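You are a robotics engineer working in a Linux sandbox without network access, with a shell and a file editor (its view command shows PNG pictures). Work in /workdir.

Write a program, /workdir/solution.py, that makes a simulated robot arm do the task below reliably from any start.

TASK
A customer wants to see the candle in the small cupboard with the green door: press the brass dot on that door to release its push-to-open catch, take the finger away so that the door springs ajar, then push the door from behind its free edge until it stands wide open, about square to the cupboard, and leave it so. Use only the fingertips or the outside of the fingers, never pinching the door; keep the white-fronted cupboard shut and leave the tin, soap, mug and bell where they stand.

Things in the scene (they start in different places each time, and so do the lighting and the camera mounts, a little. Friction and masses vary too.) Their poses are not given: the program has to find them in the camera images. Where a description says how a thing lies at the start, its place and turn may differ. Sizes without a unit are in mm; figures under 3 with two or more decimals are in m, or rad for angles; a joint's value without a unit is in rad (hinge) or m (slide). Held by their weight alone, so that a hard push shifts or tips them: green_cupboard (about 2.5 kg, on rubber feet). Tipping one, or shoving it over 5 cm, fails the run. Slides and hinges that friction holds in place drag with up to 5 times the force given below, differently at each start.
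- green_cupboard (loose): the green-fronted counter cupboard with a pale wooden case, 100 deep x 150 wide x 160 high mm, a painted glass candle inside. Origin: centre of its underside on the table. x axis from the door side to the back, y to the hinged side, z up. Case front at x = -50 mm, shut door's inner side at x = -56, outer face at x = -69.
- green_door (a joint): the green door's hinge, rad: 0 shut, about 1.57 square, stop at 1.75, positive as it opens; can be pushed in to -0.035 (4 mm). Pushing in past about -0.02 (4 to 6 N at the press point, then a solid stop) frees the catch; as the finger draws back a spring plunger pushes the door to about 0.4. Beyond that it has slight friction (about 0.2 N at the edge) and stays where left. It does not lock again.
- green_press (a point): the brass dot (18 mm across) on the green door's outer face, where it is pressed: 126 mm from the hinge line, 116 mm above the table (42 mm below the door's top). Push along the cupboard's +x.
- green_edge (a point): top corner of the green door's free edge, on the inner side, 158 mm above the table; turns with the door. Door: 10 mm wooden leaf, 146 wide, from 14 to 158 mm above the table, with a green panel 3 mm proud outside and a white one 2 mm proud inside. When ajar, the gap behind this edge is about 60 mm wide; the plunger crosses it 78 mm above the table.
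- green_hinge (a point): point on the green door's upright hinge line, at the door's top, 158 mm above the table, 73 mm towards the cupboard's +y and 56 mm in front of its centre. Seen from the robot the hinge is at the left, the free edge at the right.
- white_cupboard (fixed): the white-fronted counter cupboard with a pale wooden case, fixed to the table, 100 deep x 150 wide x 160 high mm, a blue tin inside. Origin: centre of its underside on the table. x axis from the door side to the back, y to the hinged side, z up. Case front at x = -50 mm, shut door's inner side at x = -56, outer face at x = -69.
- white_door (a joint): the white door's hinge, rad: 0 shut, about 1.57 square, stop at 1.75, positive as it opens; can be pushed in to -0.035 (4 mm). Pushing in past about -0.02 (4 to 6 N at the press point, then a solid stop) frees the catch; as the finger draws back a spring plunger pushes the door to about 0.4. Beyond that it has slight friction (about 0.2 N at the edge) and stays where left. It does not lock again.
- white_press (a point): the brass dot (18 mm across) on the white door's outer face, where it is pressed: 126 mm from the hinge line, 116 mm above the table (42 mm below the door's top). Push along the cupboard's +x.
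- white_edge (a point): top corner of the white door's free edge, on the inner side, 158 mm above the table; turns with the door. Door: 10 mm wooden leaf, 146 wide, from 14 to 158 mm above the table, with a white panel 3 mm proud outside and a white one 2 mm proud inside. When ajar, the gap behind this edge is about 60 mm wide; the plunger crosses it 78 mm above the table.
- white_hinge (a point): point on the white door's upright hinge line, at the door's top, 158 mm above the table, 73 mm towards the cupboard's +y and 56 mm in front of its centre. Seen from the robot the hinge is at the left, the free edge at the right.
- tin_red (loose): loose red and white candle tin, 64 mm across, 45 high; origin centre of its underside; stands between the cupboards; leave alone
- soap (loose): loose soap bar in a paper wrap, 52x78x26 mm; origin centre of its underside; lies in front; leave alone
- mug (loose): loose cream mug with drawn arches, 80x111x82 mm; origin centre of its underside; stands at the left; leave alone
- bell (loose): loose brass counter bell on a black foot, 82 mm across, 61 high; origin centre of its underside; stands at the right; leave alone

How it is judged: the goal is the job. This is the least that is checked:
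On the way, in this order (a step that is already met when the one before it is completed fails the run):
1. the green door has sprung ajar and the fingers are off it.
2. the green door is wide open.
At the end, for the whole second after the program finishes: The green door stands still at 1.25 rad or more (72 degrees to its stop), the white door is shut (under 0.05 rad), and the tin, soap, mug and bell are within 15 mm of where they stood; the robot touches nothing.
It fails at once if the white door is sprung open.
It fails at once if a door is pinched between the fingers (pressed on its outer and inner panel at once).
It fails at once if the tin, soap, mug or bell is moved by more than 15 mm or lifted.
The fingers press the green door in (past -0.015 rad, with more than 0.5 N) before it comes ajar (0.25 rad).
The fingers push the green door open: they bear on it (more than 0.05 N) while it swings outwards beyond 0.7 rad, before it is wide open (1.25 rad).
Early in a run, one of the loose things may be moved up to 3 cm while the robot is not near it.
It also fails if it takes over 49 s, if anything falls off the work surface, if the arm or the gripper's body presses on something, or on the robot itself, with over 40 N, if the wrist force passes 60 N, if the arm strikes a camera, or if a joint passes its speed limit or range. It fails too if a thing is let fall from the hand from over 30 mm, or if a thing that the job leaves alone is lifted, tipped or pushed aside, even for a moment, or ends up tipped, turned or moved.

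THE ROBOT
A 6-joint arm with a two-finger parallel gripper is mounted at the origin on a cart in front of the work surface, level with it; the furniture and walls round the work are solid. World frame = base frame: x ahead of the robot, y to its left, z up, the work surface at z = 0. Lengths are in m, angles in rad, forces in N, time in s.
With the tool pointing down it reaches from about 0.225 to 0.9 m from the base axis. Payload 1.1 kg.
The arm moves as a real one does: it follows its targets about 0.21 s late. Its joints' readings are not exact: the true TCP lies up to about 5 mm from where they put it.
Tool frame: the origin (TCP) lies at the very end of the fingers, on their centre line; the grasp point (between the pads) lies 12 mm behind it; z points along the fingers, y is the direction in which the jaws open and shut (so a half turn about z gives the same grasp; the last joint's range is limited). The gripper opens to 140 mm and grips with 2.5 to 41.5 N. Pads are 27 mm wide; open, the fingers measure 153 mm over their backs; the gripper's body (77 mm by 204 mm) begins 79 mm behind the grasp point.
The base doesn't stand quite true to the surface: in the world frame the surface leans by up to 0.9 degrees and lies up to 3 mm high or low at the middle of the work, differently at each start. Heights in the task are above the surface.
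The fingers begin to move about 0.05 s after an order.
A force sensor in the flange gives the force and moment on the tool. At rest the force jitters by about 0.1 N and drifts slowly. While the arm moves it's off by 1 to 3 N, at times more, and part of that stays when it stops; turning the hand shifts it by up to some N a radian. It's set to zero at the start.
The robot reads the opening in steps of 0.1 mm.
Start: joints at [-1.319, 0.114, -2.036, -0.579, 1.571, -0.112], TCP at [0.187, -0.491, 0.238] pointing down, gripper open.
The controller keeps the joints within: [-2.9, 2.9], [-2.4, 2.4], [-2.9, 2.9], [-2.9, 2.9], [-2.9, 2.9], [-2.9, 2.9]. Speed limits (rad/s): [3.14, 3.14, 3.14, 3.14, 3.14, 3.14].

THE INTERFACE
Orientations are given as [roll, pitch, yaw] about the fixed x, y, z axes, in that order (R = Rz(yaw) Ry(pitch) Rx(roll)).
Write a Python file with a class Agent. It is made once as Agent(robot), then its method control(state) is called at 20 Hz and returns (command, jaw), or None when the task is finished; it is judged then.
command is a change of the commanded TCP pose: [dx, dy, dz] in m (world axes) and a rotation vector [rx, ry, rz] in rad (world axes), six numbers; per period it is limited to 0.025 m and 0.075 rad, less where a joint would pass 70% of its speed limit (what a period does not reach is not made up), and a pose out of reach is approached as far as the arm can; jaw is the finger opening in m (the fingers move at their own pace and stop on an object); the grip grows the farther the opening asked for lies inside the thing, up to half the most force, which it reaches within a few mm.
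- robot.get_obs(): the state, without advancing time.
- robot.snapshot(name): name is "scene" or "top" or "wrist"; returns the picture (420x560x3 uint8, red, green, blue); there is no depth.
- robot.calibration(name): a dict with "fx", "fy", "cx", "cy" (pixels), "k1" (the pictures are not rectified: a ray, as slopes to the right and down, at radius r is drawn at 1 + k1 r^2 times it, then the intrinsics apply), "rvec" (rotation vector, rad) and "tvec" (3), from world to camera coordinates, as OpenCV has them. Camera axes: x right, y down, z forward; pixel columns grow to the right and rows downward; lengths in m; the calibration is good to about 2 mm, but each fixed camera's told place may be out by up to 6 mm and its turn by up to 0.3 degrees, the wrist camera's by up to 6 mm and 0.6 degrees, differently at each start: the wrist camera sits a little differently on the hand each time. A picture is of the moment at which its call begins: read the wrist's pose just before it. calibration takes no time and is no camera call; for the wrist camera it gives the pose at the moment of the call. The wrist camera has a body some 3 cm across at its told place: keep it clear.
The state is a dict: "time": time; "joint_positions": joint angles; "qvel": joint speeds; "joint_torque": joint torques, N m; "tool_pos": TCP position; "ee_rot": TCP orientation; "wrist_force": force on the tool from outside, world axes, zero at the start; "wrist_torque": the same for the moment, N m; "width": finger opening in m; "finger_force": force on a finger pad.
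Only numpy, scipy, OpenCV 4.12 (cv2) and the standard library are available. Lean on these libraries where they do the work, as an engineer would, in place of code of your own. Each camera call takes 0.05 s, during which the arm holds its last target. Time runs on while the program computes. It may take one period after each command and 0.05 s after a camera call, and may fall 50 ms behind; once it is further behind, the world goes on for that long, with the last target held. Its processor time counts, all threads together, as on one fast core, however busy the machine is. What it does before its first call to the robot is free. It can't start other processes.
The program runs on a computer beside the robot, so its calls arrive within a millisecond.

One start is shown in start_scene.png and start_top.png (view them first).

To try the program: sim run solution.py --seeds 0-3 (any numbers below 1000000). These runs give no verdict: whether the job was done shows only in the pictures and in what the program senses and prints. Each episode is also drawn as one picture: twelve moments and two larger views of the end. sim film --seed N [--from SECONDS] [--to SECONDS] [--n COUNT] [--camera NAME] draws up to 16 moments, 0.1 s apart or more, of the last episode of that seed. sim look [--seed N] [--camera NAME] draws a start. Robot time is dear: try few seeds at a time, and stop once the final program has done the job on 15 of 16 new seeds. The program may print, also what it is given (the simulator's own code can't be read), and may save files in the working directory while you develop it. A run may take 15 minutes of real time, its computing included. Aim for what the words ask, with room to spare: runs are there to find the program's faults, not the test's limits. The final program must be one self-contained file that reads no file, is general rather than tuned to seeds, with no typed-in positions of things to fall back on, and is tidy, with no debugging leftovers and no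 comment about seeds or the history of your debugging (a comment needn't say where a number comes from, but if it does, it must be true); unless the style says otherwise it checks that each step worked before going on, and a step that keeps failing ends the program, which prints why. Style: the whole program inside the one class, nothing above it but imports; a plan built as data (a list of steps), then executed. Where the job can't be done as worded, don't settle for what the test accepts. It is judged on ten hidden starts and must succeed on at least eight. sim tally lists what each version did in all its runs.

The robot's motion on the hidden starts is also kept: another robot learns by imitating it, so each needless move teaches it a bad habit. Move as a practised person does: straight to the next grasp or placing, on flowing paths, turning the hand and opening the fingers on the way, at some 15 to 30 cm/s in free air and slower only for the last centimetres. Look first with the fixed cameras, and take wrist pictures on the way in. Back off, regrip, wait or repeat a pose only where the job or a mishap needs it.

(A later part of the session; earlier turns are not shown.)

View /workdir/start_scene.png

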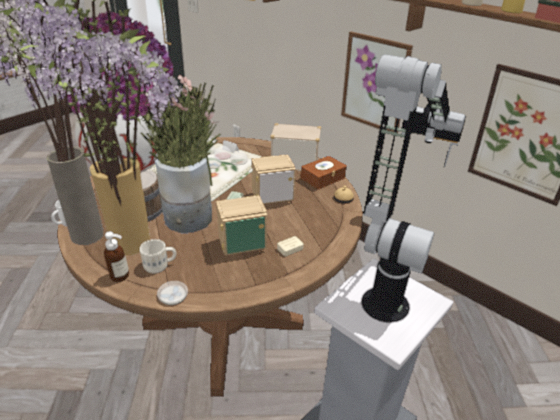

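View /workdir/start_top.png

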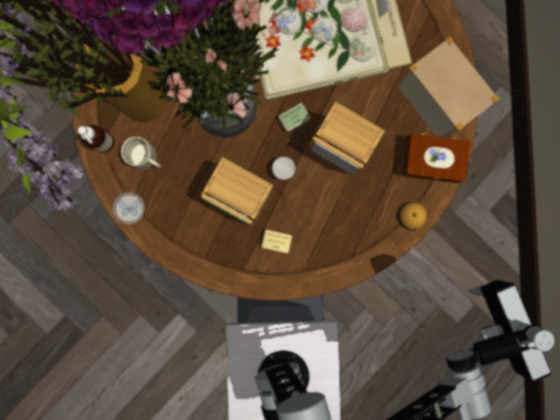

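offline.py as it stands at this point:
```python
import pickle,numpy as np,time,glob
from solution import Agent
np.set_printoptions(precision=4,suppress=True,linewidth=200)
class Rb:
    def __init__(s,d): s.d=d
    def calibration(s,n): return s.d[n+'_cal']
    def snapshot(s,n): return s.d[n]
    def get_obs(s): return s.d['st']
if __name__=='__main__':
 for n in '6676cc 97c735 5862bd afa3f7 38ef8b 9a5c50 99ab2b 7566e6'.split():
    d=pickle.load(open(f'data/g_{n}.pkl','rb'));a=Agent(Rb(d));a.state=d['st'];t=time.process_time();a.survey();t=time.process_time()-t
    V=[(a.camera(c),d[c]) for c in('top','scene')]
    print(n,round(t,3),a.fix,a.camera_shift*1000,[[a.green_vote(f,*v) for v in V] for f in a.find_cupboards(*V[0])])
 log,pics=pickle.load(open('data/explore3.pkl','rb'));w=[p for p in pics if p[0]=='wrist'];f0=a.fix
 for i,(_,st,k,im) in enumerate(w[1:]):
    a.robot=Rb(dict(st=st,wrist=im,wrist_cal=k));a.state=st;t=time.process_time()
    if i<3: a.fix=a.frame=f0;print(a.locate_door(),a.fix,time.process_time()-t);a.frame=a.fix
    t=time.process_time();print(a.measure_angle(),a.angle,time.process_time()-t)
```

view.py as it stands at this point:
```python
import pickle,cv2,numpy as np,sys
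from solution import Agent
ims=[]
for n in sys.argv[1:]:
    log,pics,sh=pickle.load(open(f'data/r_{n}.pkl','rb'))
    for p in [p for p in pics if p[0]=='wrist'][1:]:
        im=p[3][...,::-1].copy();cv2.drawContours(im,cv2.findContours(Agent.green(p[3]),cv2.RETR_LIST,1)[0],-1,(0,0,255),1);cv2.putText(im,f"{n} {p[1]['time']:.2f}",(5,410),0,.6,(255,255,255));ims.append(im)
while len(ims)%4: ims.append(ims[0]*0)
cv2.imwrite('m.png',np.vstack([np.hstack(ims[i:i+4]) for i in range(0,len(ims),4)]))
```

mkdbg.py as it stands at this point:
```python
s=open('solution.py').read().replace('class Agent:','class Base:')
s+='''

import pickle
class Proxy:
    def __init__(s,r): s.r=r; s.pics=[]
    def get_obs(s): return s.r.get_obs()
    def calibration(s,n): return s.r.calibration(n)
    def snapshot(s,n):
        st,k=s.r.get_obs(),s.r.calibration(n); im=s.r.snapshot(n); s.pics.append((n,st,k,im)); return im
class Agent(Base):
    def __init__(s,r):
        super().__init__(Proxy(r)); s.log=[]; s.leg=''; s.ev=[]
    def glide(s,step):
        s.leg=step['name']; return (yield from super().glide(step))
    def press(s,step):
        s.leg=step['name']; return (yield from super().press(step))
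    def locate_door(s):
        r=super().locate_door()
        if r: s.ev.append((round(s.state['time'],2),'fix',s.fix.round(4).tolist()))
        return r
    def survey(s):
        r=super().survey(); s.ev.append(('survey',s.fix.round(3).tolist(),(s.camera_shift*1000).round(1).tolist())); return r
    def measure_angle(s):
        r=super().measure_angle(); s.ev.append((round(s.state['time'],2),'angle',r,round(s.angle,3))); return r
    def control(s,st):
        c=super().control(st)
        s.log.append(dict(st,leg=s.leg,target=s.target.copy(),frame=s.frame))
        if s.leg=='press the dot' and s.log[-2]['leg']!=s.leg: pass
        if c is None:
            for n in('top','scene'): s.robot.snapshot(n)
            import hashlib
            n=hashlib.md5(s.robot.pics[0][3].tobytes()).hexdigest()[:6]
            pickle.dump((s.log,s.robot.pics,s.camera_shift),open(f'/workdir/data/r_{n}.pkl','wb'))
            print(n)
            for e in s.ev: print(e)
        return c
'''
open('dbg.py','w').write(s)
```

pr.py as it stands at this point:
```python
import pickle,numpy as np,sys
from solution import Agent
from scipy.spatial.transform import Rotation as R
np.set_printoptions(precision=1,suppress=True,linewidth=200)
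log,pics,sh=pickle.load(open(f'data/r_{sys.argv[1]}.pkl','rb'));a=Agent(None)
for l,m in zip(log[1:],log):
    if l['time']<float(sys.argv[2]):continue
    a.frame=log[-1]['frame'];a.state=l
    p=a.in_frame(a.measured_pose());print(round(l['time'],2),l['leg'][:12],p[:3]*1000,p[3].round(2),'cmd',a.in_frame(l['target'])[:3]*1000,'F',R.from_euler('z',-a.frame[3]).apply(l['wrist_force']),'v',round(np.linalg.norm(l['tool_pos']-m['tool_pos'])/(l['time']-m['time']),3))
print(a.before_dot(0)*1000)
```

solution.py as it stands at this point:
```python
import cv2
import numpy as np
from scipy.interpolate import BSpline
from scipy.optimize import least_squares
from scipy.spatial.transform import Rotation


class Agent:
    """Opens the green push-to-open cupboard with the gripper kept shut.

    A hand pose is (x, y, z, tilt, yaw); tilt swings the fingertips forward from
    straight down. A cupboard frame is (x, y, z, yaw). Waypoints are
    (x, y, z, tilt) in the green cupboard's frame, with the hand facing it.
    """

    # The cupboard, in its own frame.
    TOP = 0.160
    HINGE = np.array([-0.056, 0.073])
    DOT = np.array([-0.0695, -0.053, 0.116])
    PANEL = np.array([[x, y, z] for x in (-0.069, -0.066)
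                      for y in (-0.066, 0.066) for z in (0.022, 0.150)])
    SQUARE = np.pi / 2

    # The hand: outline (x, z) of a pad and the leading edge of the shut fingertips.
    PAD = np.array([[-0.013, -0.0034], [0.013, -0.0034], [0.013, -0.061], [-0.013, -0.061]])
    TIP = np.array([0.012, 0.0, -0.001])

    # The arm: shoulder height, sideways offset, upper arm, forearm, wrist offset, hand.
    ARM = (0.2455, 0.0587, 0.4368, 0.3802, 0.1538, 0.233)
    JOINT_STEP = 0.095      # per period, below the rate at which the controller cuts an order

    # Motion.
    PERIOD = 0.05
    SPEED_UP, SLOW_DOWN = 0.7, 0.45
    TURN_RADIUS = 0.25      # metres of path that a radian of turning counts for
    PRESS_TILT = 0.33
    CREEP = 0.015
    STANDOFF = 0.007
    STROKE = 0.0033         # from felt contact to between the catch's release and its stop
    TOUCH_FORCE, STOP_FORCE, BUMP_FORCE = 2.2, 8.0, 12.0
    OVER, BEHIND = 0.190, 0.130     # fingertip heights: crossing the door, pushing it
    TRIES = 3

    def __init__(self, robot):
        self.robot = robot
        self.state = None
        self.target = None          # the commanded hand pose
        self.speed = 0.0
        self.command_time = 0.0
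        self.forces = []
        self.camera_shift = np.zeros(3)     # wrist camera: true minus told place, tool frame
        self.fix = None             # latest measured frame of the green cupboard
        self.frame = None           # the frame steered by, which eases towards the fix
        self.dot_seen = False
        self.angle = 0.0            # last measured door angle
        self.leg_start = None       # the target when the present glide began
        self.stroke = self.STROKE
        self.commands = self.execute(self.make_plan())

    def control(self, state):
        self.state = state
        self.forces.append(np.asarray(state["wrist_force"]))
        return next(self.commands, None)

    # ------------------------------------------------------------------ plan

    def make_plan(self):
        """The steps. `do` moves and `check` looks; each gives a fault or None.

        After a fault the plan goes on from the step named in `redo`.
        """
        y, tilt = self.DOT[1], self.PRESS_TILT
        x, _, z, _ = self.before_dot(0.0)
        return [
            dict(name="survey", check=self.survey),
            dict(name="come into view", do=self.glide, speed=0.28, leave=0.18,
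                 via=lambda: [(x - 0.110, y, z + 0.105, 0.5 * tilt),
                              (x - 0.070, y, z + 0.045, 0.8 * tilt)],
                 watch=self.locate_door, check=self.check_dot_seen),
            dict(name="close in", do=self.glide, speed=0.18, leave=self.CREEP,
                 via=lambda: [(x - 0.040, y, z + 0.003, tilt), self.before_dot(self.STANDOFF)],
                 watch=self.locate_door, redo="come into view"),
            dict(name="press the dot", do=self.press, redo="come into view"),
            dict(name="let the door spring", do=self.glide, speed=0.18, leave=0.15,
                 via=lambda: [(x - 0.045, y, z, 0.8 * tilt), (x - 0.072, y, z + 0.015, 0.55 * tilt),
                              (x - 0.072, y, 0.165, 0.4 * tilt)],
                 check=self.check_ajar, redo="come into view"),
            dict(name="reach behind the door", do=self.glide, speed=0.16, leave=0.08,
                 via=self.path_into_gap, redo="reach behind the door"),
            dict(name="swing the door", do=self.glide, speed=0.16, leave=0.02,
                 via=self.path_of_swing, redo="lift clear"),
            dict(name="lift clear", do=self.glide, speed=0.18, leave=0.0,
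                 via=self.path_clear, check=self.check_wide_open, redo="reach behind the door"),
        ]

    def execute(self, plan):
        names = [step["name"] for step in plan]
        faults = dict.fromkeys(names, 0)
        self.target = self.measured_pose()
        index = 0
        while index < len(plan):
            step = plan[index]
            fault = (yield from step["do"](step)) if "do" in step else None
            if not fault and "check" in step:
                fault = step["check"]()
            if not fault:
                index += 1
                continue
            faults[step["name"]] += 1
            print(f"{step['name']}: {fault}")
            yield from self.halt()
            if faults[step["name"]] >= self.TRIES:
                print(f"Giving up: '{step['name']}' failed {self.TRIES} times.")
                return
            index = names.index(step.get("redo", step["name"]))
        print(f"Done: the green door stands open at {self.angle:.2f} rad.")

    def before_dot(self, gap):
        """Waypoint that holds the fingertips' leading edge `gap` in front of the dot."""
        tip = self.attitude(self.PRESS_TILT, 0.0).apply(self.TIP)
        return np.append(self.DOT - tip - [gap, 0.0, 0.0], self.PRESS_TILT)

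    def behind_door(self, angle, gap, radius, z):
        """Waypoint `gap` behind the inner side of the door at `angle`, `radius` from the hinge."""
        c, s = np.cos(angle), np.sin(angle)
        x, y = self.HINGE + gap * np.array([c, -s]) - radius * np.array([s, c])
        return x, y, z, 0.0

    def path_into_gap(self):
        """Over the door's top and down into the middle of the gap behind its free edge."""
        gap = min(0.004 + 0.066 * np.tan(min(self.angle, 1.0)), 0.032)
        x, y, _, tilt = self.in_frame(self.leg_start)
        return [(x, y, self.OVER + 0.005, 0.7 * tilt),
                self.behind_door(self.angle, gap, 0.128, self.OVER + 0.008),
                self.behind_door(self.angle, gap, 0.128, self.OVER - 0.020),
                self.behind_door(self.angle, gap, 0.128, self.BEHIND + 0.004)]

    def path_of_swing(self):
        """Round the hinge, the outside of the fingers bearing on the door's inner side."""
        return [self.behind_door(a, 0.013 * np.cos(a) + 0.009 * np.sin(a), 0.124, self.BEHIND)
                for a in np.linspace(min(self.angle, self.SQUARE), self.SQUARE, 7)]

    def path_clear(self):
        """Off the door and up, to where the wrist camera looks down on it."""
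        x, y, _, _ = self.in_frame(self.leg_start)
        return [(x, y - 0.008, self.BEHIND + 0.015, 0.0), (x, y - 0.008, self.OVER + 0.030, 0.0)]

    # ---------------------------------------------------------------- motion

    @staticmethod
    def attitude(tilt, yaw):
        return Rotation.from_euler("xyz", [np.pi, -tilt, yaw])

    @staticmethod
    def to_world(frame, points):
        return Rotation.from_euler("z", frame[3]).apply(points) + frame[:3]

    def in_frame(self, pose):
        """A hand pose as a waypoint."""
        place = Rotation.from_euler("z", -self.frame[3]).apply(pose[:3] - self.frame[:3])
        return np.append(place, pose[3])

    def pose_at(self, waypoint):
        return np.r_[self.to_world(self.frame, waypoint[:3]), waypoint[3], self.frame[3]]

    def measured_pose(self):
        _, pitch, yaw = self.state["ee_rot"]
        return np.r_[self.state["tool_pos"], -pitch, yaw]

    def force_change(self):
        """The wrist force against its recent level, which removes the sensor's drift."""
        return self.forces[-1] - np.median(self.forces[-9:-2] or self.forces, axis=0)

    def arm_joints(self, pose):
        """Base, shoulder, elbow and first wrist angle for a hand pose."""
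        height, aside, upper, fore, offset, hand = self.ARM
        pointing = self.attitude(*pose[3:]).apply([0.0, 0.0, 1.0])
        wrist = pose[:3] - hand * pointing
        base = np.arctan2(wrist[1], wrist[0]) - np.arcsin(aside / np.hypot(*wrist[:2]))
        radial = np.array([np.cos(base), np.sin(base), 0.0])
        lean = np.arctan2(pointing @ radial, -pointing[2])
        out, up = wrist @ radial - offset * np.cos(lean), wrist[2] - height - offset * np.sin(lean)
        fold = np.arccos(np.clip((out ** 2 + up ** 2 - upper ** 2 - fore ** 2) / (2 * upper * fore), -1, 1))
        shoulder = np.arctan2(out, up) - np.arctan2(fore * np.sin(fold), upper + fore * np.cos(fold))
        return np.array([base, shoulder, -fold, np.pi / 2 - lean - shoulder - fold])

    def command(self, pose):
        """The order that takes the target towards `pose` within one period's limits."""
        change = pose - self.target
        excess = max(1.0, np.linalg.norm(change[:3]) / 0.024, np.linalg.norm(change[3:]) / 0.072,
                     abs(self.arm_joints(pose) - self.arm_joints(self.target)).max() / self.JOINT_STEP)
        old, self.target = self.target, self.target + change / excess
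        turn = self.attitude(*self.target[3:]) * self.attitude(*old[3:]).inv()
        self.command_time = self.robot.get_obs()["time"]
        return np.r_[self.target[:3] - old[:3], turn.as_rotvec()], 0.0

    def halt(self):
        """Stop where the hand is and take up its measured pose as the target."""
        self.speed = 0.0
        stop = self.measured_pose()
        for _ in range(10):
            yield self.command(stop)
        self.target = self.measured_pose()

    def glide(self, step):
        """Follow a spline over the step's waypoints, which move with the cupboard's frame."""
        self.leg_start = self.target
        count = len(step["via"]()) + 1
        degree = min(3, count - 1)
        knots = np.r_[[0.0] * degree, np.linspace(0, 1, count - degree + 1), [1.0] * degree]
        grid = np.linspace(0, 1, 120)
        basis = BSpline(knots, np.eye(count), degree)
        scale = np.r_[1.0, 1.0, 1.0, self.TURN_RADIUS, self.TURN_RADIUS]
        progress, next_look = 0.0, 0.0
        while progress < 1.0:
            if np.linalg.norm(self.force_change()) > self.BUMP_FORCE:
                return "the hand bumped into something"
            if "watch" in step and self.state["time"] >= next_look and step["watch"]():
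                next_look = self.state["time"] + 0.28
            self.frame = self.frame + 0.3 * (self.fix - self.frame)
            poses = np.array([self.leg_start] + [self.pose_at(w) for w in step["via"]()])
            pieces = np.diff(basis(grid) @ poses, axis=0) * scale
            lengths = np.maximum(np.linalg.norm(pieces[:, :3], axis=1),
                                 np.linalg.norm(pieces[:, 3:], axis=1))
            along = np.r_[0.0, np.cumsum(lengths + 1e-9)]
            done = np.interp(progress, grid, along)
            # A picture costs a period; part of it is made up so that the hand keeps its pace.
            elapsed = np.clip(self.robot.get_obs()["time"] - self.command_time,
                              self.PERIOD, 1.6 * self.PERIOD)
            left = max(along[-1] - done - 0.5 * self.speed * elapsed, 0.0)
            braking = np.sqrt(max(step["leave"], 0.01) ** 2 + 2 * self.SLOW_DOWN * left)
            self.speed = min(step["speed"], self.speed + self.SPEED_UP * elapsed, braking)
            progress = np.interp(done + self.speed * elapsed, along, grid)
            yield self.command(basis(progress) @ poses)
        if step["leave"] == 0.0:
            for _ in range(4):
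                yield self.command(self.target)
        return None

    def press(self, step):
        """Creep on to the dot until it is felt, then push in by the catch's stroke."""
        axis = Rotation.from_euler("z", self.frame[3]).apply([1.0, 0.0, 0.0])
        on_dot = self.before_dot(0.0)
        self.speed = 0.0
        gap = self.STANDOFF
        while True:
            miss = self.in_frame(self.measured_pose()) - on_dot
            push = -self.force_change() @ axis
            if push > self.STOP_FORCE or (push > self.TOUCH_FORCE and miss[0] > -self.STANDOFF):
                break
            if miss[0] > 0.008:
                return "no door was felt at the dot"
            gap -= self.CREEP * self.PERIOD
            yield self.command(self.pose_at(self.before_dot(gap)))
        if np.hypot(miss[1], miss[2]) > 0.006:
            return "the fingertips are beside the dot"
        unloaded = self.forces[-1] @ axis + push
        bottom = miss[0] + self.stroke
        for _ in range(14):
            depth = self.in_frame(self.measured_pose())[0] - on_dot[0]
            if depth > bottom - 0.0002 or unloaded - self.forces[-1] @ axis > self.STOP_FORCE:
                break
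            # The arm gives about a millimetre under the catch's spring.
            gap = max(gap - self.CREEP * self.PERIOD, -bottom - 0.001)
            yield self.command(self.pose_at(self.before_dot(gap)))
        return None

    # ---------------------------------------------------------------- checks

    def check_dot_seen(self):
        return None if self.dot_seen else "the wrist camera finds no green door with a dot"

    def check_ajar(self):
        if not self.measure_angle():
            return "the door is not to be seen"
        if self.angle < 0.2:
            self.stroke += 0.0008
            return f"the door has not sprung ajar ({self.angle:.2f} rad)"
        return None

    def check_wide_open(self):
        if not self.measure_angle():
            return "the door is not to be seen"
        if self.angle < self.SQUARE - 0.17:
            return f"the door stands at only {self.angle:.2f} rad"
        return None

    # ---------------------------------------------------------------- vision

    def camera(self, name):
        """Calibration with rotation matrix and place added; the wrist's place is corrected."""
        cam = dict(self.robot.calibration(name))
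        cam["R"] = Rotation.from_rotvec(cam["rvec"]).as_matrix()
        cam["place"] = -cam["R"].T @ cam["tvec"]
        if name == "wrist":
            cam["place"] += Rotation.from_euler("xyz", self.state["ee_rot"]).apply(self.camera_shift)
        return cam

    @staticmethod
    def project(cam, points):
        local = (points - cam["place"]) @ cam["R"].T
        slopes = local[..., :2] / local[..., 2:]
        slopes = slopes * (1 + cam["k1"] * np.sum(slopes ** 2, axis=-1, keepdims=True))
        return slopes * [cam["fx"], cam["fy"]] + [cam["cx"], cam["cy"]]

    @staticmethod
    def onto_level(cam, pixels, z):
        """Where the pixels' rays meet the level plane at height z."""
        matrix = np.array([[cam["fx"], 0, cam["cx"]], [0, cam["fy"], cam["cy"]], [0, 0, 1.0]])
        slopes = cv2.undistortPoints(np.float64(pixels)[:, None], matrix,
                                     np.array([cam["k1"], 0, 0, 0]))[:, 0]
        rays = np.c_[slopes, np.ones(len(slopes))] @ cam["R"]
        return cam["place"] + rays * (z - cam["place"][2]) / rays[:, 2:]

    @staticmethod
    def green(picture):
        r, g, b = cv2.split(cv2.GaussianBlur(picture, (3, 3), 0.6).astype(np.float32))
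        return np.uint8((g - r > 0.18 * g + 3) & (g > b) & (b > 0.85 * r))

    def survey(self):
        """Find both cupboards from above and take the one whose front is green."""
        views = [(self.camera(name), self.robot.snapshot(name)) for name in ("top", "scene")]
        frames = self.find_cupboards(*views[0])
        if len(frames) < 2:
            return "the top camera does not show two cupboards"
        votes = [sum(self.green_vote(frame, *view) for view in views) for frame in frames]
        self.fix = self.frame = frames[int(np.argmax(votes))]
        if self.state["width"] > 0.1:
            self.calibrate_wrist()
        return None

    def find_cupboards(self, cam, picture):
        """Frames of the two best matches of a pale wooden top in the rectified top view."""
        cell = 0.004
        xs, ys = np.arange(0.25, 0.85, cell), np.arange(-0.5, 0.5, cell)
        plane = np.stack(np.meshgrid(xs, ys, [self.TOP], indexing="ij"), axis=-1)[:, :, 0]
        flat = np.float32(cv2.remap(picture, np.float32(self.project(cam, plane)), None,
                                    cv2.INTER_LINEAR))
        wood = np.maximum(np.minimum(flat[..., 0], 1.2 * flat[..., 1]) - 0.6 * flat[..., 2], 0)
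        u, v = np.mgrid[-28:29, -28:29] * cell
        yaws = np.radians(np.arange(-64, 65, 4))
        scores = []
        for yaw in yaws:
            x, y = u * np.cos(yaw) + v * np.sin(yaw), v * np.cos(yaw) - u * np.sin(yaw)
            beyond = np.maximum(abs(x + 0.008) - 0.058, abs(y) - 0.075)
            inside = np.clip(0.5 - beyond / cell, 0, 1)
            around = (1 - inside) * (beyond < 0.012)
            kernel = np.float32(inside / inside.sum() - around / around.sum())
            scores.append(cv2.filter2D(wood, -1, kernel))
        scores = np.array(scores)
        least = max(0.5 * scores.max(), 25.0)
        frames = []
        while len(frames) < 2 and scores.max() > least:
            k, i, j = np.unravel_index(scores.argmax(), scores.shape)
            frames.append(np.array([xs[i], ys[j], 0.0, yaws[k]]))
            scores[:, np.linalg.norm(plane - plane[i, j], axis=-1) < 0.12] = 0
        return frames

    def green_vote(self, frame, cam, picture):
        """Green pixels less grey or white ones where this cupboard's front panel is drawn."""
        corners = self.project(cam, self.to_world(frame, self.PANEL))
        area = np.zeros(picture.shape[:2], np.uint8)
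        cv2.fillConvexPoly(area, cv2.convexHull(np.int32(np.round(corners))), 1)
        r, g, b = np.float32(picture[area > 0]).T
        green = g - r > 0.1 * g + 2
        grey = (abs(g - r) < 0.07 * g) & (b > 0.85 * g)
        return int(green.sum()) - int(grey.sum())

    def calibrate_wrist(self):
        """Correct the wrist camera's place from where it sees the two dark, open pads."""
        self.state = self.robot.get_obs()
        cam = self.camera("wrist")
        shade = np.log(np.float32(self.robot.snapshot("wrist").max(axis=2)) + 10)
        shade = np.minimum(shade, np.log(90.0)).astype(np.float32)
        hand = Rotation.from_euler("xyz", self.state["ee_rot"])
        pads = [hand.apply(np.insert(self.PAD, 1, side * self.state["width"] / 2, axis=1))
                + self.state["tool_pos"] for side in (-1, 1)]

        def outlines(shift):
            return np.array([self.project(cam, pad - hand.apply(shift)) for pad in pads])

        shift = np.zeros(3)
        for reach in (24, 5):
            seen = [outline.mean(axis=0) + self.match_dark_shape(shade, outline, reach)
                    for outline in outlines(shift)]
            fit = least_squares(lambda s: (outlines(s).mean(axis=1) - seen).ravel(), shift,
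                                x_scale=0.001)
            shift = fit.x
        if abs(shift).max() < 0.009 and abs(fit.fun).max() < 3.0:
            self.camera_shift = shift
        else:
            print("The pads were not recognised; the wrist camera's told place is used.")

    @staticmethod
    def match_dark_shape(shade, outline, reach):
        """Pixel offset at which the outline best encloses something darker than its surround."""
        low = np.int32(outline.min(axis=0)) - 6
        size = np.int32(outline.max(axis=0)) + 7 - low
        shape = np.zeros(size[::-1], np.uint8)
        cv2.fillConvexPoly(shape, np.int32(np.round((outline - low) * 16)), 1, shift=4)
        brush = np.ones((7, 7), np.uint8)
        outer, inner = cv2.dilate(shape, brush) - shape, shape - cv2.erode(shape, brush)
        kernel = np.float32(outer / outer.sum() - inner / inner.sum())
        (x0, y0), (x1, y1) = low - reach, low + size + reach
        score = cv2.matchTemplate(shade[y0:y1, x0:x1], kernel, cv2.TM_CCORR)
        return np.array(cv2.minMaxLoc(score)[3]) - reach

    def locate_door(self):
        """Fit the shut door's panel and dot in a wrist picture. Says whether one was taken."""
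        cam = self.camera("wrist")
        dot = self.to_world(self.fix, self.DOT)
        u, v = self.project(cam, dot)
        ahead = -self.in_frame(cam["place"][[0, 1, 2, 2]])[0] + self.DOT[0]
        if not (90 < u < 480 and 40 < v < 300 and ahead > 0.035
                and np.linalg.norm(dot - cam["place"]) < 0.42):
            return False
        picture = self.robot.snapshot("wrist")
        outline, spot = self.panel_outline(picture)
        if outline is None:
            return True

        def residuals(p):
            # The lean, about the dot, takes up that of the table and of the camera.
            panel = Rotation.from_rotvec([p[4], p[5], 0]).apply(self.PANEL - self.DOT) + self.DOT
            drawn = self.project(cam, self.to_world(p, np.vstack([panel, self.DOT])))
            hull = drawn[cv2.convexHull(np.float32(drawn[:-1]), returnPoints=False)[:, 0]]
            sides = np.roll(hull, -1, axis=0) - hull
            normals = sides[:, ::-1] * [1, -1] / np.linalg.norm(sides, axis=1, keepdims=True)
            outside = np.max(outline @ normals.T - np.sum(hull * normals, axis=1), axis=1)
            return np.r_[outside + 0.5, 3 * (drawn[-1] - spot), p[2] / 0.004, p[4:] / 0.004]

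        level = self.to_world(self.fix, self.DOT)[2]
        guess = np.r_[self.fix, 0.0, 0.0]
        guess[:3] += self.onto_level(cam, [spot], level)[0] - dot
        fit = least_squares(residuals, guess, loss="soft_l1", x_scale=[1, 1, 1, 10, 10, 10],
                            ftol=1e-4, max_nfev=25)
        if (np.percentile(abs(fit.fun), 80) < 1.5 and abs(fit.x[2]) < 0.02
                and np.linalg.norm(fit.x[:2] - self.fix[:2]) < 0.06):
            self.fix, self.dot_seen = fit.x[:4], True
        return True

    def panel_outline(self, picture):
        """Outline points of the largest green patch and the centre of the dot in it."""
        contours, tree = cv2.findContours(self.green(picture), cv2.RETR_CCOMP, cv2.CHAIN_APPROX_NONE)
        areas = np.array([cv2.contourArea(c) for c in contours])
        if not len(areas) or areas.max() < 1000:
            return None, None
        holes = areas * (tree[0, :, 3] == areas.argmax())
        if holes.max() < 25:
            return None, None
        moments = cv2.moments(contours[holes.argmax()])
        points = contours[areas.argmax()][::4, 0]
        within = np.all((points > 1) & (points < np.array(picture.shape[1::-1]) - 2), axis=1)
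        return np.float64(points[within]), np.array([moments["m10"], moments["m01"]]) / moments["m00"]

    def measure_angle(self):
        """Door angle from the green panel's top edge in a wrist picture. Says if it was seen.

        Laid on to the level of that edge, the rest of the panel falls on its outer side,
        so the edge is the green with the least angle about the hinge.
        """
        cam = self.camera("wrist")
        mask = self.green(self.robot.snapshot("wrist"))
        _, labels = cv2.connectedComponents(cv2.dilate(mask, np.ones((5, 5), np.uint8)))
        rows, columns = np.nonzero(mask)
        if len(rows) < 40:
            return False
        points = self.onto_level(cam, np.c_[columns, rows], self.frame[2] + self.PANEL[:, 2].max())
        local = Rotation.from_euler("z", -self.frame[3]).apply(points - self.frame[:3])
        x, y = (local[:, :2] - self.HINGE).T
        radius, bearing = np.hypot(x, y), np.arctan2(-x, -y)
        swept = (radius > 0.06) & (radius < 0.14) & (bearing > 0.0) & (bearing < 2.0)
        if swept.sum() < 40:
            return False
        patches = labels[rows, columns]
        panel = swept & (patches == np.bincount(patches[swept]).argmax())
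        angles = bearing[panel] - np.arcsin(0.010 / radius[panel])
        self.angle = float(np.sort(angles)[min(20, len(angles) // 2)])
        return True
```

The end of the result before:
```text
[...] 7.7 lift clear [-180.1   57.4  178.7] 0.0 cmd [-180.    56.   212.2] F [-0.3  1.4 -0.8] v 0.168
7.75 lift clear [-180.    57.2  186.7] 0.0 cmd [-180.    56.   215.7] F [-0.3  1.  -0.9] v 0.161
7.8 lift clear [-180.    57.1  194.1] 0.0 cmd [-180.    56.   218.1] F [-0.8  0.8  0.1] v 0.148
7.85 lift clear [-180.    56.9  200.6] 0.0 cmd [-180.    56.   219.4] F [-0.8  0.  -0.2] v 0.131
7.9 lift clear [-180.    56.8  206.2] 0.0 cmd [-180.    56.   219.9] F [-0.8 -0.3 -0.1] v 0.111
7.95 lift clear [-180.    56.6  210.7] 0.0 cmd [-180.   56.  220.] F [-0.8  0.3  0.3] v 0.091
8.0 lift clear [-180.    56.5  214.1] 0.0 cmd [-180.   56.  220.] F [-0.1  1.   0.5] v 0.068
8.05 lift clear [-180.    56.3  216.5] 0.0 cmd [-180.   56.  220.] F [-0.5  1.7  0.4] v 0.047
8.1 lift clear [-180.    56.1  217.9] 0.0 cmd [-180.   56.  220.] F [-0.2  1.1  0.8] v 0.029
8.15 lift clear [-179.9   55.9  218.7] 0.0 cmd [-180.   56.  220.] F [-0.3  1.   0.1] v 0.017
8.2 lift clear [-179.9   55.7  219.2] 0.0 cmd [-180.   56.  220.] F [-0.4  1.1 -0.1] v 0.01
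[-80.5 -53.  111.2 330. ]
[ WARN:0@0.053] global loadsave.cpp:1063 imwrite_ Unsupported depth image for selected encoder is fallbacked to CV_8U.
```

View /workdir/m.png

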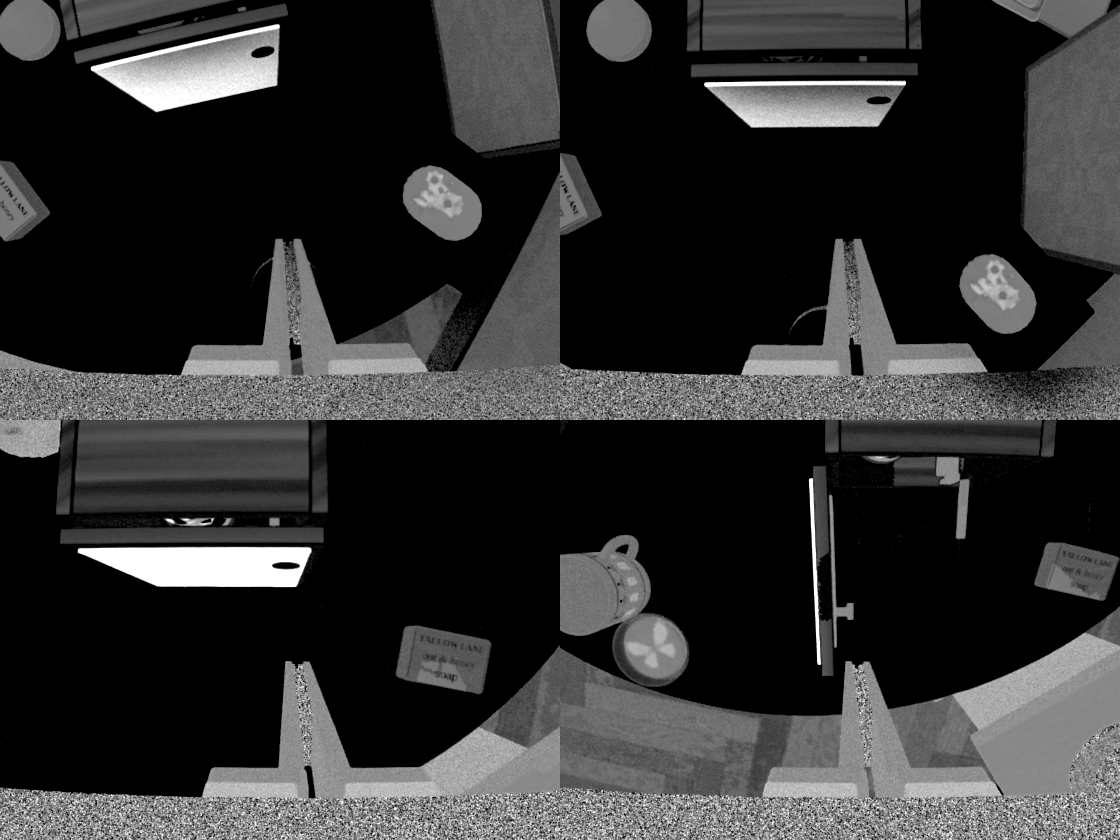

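```bash
cd /workdir; cat > props.py <<'E'
import pickle,cv2,numpy as np
from solution import Agent
from offline import Rb
d=pickle.load(open('data/g_5862bd.pkl','rb'))
a=cv2.resize(d['top'][0:210,160:520,::-1],None,fx=3,fy=3,interpolation=cv2.INTER_CUBIC)
b=cv2.resize(d['scene'][60:270,60:420,::-1],None,fx=3,fy=3,interpolation=cv2.INTER_CUBIC)
cv2.imwrite('m.png',np.vstack([a,b]))
E
python3 props.py
```

View /workdir/m.png

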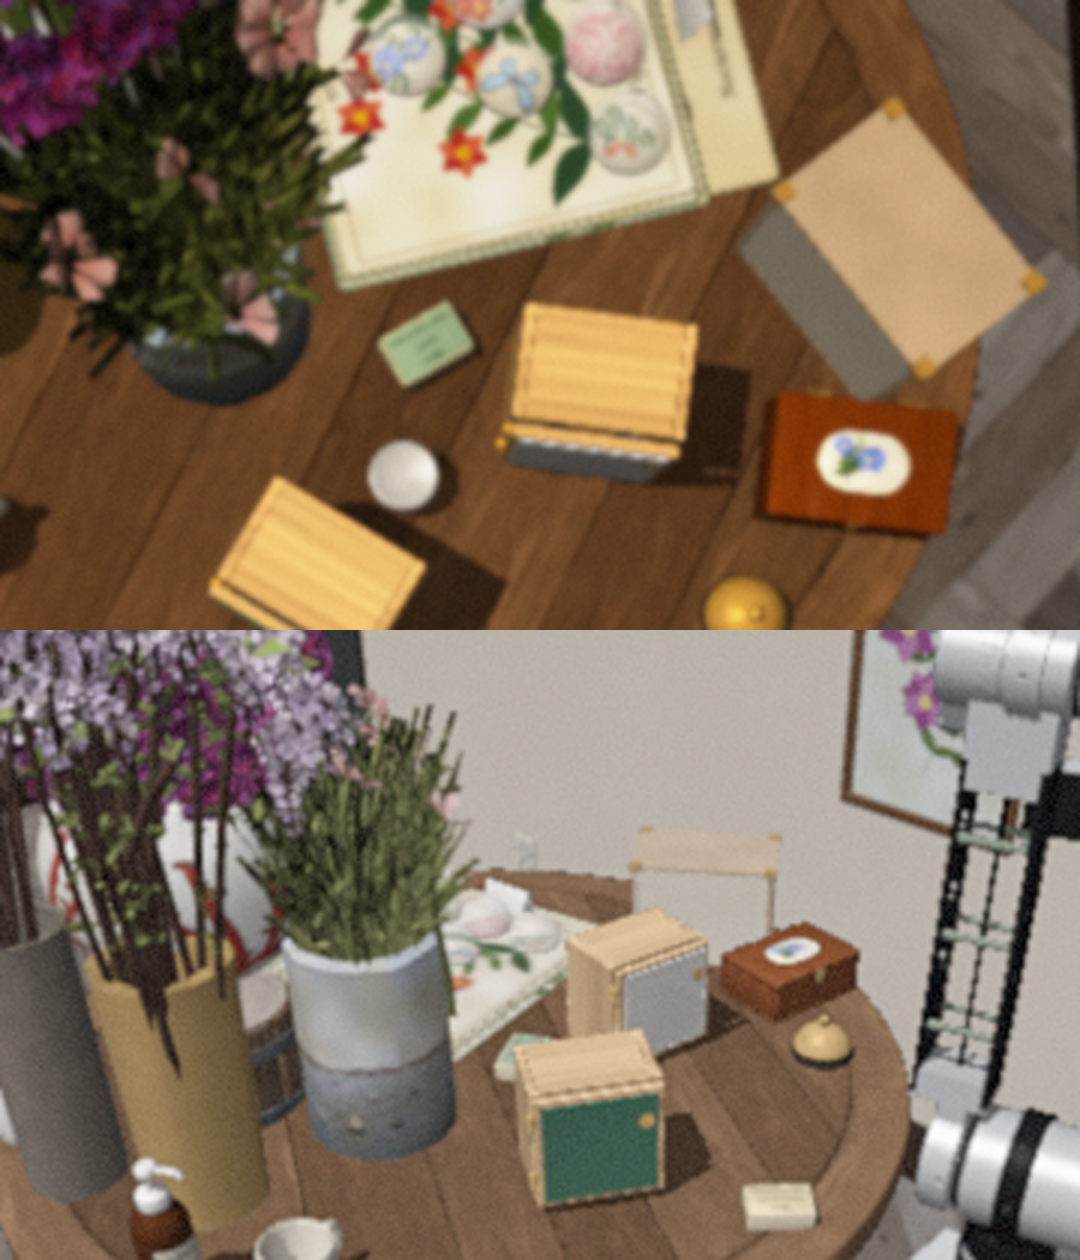

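```bash
cd /workdir; cat >> props.py <<'E'
from scipy.optimize import least_squares
g=Agent(Rb(d));ct,cs=g.camera('top'),g.camera('scene')
T=lambda u:np.array(u)/3+[160-.33,-.33];S=lambda u:(np.array(u)-[0,630])/3+[60-.33,60-.33]
for t,s in(((782,190),(636,866)),((922,370),(771,873)),((1037,284),(776,838)),((255,305),(448,803))):
    r=least_squares(lambda p:np.r_[g.project(ct,p)-T(t),g.project(cs,p)-S(s)],[.7,-.3,.2]);print(r.x.round(3),r.fun.round(1))
print(g.onto_level(ct,[T((220,403)),T((310,320)),T((125,320))],0).round(3))
E
python3 props.py
python3 - <<'E'
s=open('solution.py').read()
def rep(a,b):
    global s
    assert s.count(a)==1,a
    s=s.replace(a,b)
rep('''    @staticmethod
    def green(picture):
        r, g, b = cv2.split(cv2.GaussianBlur(picture, (3, 3), 0.6).astype(np.float32))
        return np.uint8((g - r > 0.18 * g + 3) & (g > b) & (b > 0.85 * r))
''','''    @staticmethod
    def greenness(picture):
        """Excess of green over red as a share of the green; -1 where too dark, bright or blue."""
        r, g, b = cv2.split(cv2.GaussianBlur(picture, (3, 3), 0.6).astype(np.float32))
        return np.where((g > 35) & (r < 190) & (g > b), (g - r) / (g + 1), np.float32(-1))
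''')
i=s.index('    def locate_door');j=s.index('    def measure_angle')
s=s[:i]+'''    def locate_door(self):
        """Update the fix from a wrist picture of the shut door, if one is due and it is in view."""
        cam = self.camera("wrist")
        dot = self.to_world(self.fix, self.DOT)
        u, v = self.project(cam, dot)
        in_front = self.DOT[0] - self.in_frame(cam["place"])[0]
        if not (self.state["time"] >= self.next_look and 90 < u < 480 and 40 < v < 300
                and in_front > 0.03 and np.linalg.norm(dot - cam["place"]) < 0.42):
            return
        self.next_look = self.state["time"] + 0.22
        greenness = self.greenness(self.robot.snapshot("wrist"))
        # A sheen can wash the panel out almost to the colour of wood: try a loose level first.
        for level in (-0.11, 0.0, self.CLEARLY_GREEN):
            found = self.panel_outline(greenness, level)
            frame = self.fit_panel(cam, *found) if found else None
            if frame is not None:
                self.fix, self.dot_seen = frame, True
                return

    def panel_outline(self, greenness, level):
        """Outline and dot centre of the patch above `level` that holds most clear green."""
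        mask = np.uint8(greenness > level)
        _, labels = cv2.connectedComponents(mask, connectivity=4)
        clear = np.bincount(labels[greenness > self.CLEARLY_GREEN], minlength=1)
        if clear.max() < 100:
            return None
        contours, _ = cv2.findContours(np.uint8(labels == clear.argmax()), cv2.RETR_LIST,
                                       cv2.CHAIN_APPROX_NONE)
        contours = sorted(contours, key=cv2.contourArea, reverse=True)
        if len(contours) < 2 or cv2.contourArea(contours[1]) < 25:
            return None
        points, moments = contours[0][::4, 0], cv2.moments(contours[1])
        within = np.all((points > 1) & (points < np.array(mask.shape[::-1]) - 2), axis=1)
        return np.float64(points[within]), np.array([moments["m10"], moments["m01"]]) / moments["m00"]

    def fit_panel(self, cam, outline, spot):
        """The cupboard frame that draws the panel and dot as seen, or None if none does."""
        def residuals(p):
            # The lean, about the dot, takes up that of the table and of the camera.
            panel = Rotation.from_rotvec([p[4], p[5], 0]).apply(self.PANEL - self.DOT) + self.DOT
            drawn = self.project(cam, self.to_world(p, np.vstack([panel, self.DOT])))
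            hull = drawn[cv2.convexHull(np.float32(drawn[:-1]), returnPoints=False)[:, 0]]
            sides = np.roll(hull, -1, axis=0) - hull
            normals = sides[:, ::-1] * [1, -1] / np.linalg.norm(sides, axis=1, keepdims=True)
            outside = np.max(outline @ normals.T - np.sum(hull * normals, axis=1), axis=1)
            return np.r_[outside, 3 * (drawn[-1] - spot), p[2] / 0.004, p[4:] / 0.004]

        dot = self.to_world(self.fix, self.DOT)
        guess = np.r_[self.fix, 0.0, 0.0]
        guess[:3] += self.onto_level(cam, [spot], dot[2])[0] - dot
        fit = least_squares(residuals, guess, loss="soft_l1", x_scale=[1, 1, 1, 10, 10, 10],
                            ftol=1e-4, max_nfev=25)
        frame = fit.x[:4]
        sound = np.percentile(abs(fit.fun), 85) < 1.5 and abs(frame[2]) < 0.02
        near = np.linalg.norm(frame[:2] - self.fix[:2]) < 0.06 and abs(frame[3] - self.fix[3]) < 0.25
        return frame if sound and near else None

'''+s[j:]
rep('mask = self.green(self.robot.snapshot("wrist"))','mask = np.uint8(self.greenness(self.robot.snapshot("wrist")) > self.CLEARLY_GREEN)')
rep("    SQUARE = np.pi / 2\n","    SQUARE = np.pi / 2\n    CLEARLY_GREEN = 0.18\n")
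rep("        self.dot_seen = False\n","        self.dot_seen = False\n        self.next_look = 0.0\n")
rep('''            if "watch" in step and self.state["time"] >= next_look and step["watch"]():
                next_look = self.state["time"] + 0.28
''','''            if "watch" in step:
                step["watch"]()
''')
rep("progress, next_look = 0.0, 0.0","progress = 0.0")
rep('''            yield self.command(basis(progress) @ poses)
''','''            yield self.command(basis(progress) @ poses)
            if along[-1] - done - self.speed * elapsed < 0.7 * step["leave"] * self.PERIOD:
                break       # too little is left for a period at pace: the next step takes over
''')
rep('''        """A hand pose as a waypoint."""
        place = Rotation.from_euler("z", -self.frame[3]).apply(pose[:3] - self.frame[:3])
        return np.append(place, pose[3])
''','''        """World points in the cupboard's frame."""
        return Rotation.from_euler("z", -self.frame[3]).apply(points - self.frame[:3])
''')
rep("def in_frame(self, pose)","def in_frame(self, points)")
rep('''        x, y, _, tilt = self.in_frame(self.leg_start)
        return [(x, y, self.OVER + 0.005, 0.7 * tilt),''','''        x, y, _ = self.in_frame(self.leg_start[:3])
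        return [(x, y, self.OVER + 0.005, 0.7 * self.leg_start[3]),''')
rep('''        x, y, _, _ = self.in_frame(self.leg_start)
        return [(x, y - 0.008, self.BEHIND + 0.015, 0.0), (x, y - 0.008, self.OVER + 0.030, 0.0)]
''','''        x, y, z = self.in_frame(self.leg_start[:3])
        return [(x, y - 0.006, z + 0.015, 0.0), (x, y - 0.006, self.OVER + 0.010, 0.0),
                self.behind_door(self.SQUARE, 0.015, 0.124, self.OVER + 0.030)]
''')
rep("on_dot = self.before_dot(0.0)","on_dot = self.before_dot(0.0)[:3]")
rep("miss = self.in_frame(self.measured_pose()) - on_dot",'miss = self.in_frame(self.state["tool_pos"]) - on_dot')
rep("depth = self.in_frame(self.measured_pose())[0]",'depth = self.in_frame(self.state["tool_pos"])[0]')
rep('''        local = Rotation.from_euler("z", -self.frame[3]).apply(points - self.frame[:3])
        x, y = (local[:, :2] - self.HINGE).T''','''        x, y = (self.in_frame(points)[:, :2] - self.HINGE).T''')
rep('''                 check=self.check_ajar, redo="come into view"),
''','''                 redo="come into view"),
            dict(name="look at the door", check=self.measure_angle),
            dict(name="see it ajar", check=self.check_ajar, redo="come into view"),
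''')
rep('''via=self.path_into_gap, redo="reach behind the door"),''','''via=self.path_into_gap, redo="lift clear"),''')
rep('''                 via=self.path_clear, check=self.check_wide_open, redo="reach behind the door"),
''','''                 via=self.path_clear, check=self.measure_angle),
            dict(name="see it wide open", check=self.check_wide_open, redo="reach behind the door"),
''')
s=s.replace('''        if not self.measure_angle():
            return "the door is not to be seen"
''','')
rep(" in a wrist picture. Says if it was seen."," in a wrist picture.")
i=s.index('    def measure_angle')
s=s[:i]+s[i:].replace("return False",'return "the wrist camera does not see the door"').replace("return True","return None")
open('solution.py','w').write(s)
E
sed -i 's/r=super().locate_door()/n=s.next_look;f=s.fix;super().locate_door();r=n!=s.next_look/; s/,.fix.,s.fix.round/,"fix" if f is not s.fix else "MISS",s.fix.round/' mkdbg.py
sed -i 's/Agent.green(p\[3\])/np.uint8(Agent.greenness(p[3])>-.11)/' view.py
sed -i 's/p=a.in_frame(a.measured_pose())/m_=a.measured_pose();p=np.r_[a.in_frame(m_[:3]),m_[3]]/; s/a.in_frame(l\[.target.\])/a.in_frame(l["target"][:3])/' pr.py
cat > replay.py <<'E'
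import pickle,numpy as np,sys,time
from solution import Agent
from offline import Rb
for n in sys.argv[1:]:
    log,pics,sh=pickle.load(open(f'data/r_{n}.pkl','rb'));a=Agent(None);a.camera_shift=sh;a.fix=a.frame=log[0]['frame']
    for nm,st,k,im in [p for p in pics if p[0]=='wrist'][1:]:
        a.robot=Rb(dict(st=st,wrist=im,wrist_cal=k));a.state=st;cam=a.camera('wrist');g=a.greenness(im);o=[]
        t=time.process_time()
        for lv in(-.11,0,.18):
            f=a.panel_outline(g,lv);f=a.fit_panel(cam,*f) if f else None
            o.append(None if f is None else np.r_[a.to_world(f,a.DOT),f[3]].round(4).tolist())
        print(n,round(st['time'],2),o,round(time.process_time()-t,3))
E
python3 replay.py 9048c3 d5b0af
```

```text
[ 0.846 -0.368  0.133] [ 0.3  0.3 -0.8 -0. ]
[ 0.681 -0.482  0.135] [-0.  -0.   0.1 -0. ]
[ 0.757 -0.591  0.13 ] [-0.1 -0.2  0.4 -0. ]
[0.681 0.081 0.42 ] [-0.4 -0.4  0.8  0.1]
[[0.699 0.153 0.   ]
 [0.778 0.063 0.   ]
 [0.784 0.244 0.   ]]
9048c3 2.0 [[0.6355, -0.2466, 0.1124, 0.6744], [0.6357, -0.2455, 0.1102, 0.6732], None] 0.04
9048c3 2.65 [[0.6589, -0.2571, 0.1114, 0.6747], None, None] 0.021
9048c3 2.95 [[0.659, -0.2571, 0.1111, 0.6753], None, None] 0.041
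9048c3 3.65 [[0.6592, -0.2574, 0.111, 0.6767], None, None] 0.017
9048c3 3.95 [[0.6592, -0.2573, 0.1112, 0.6754], None, None] 0.02
d5b0af 2.45 [[0.4379, 0.0532, 0.1132, -0.5712], [0.4386, 0.0536, 0.11, -0.5718], [0.4394, 0.0544, 0.1072, -0.5736]] 0.042
d5b0af 2.6 [[0.4382, 0.0522, 0.1123, -0.5695], [0.4385, 0.0522, 0.1106, -0.5708], [0.4388, 0.0525, 0.1091, -0.5727]] 0.042
d5b0af 2.9 [[0.4378, 0.0511, 0.1134, -0.5722], [0.4381, 0.0509, 0.112, -0.57], [0.4383, 0.0511, 0.1102, -0.5731]] 0.046
d5b0af 4.95 [None, None, None] 0.008
d5b0af 8.2 [None, None, None] 0.007
```

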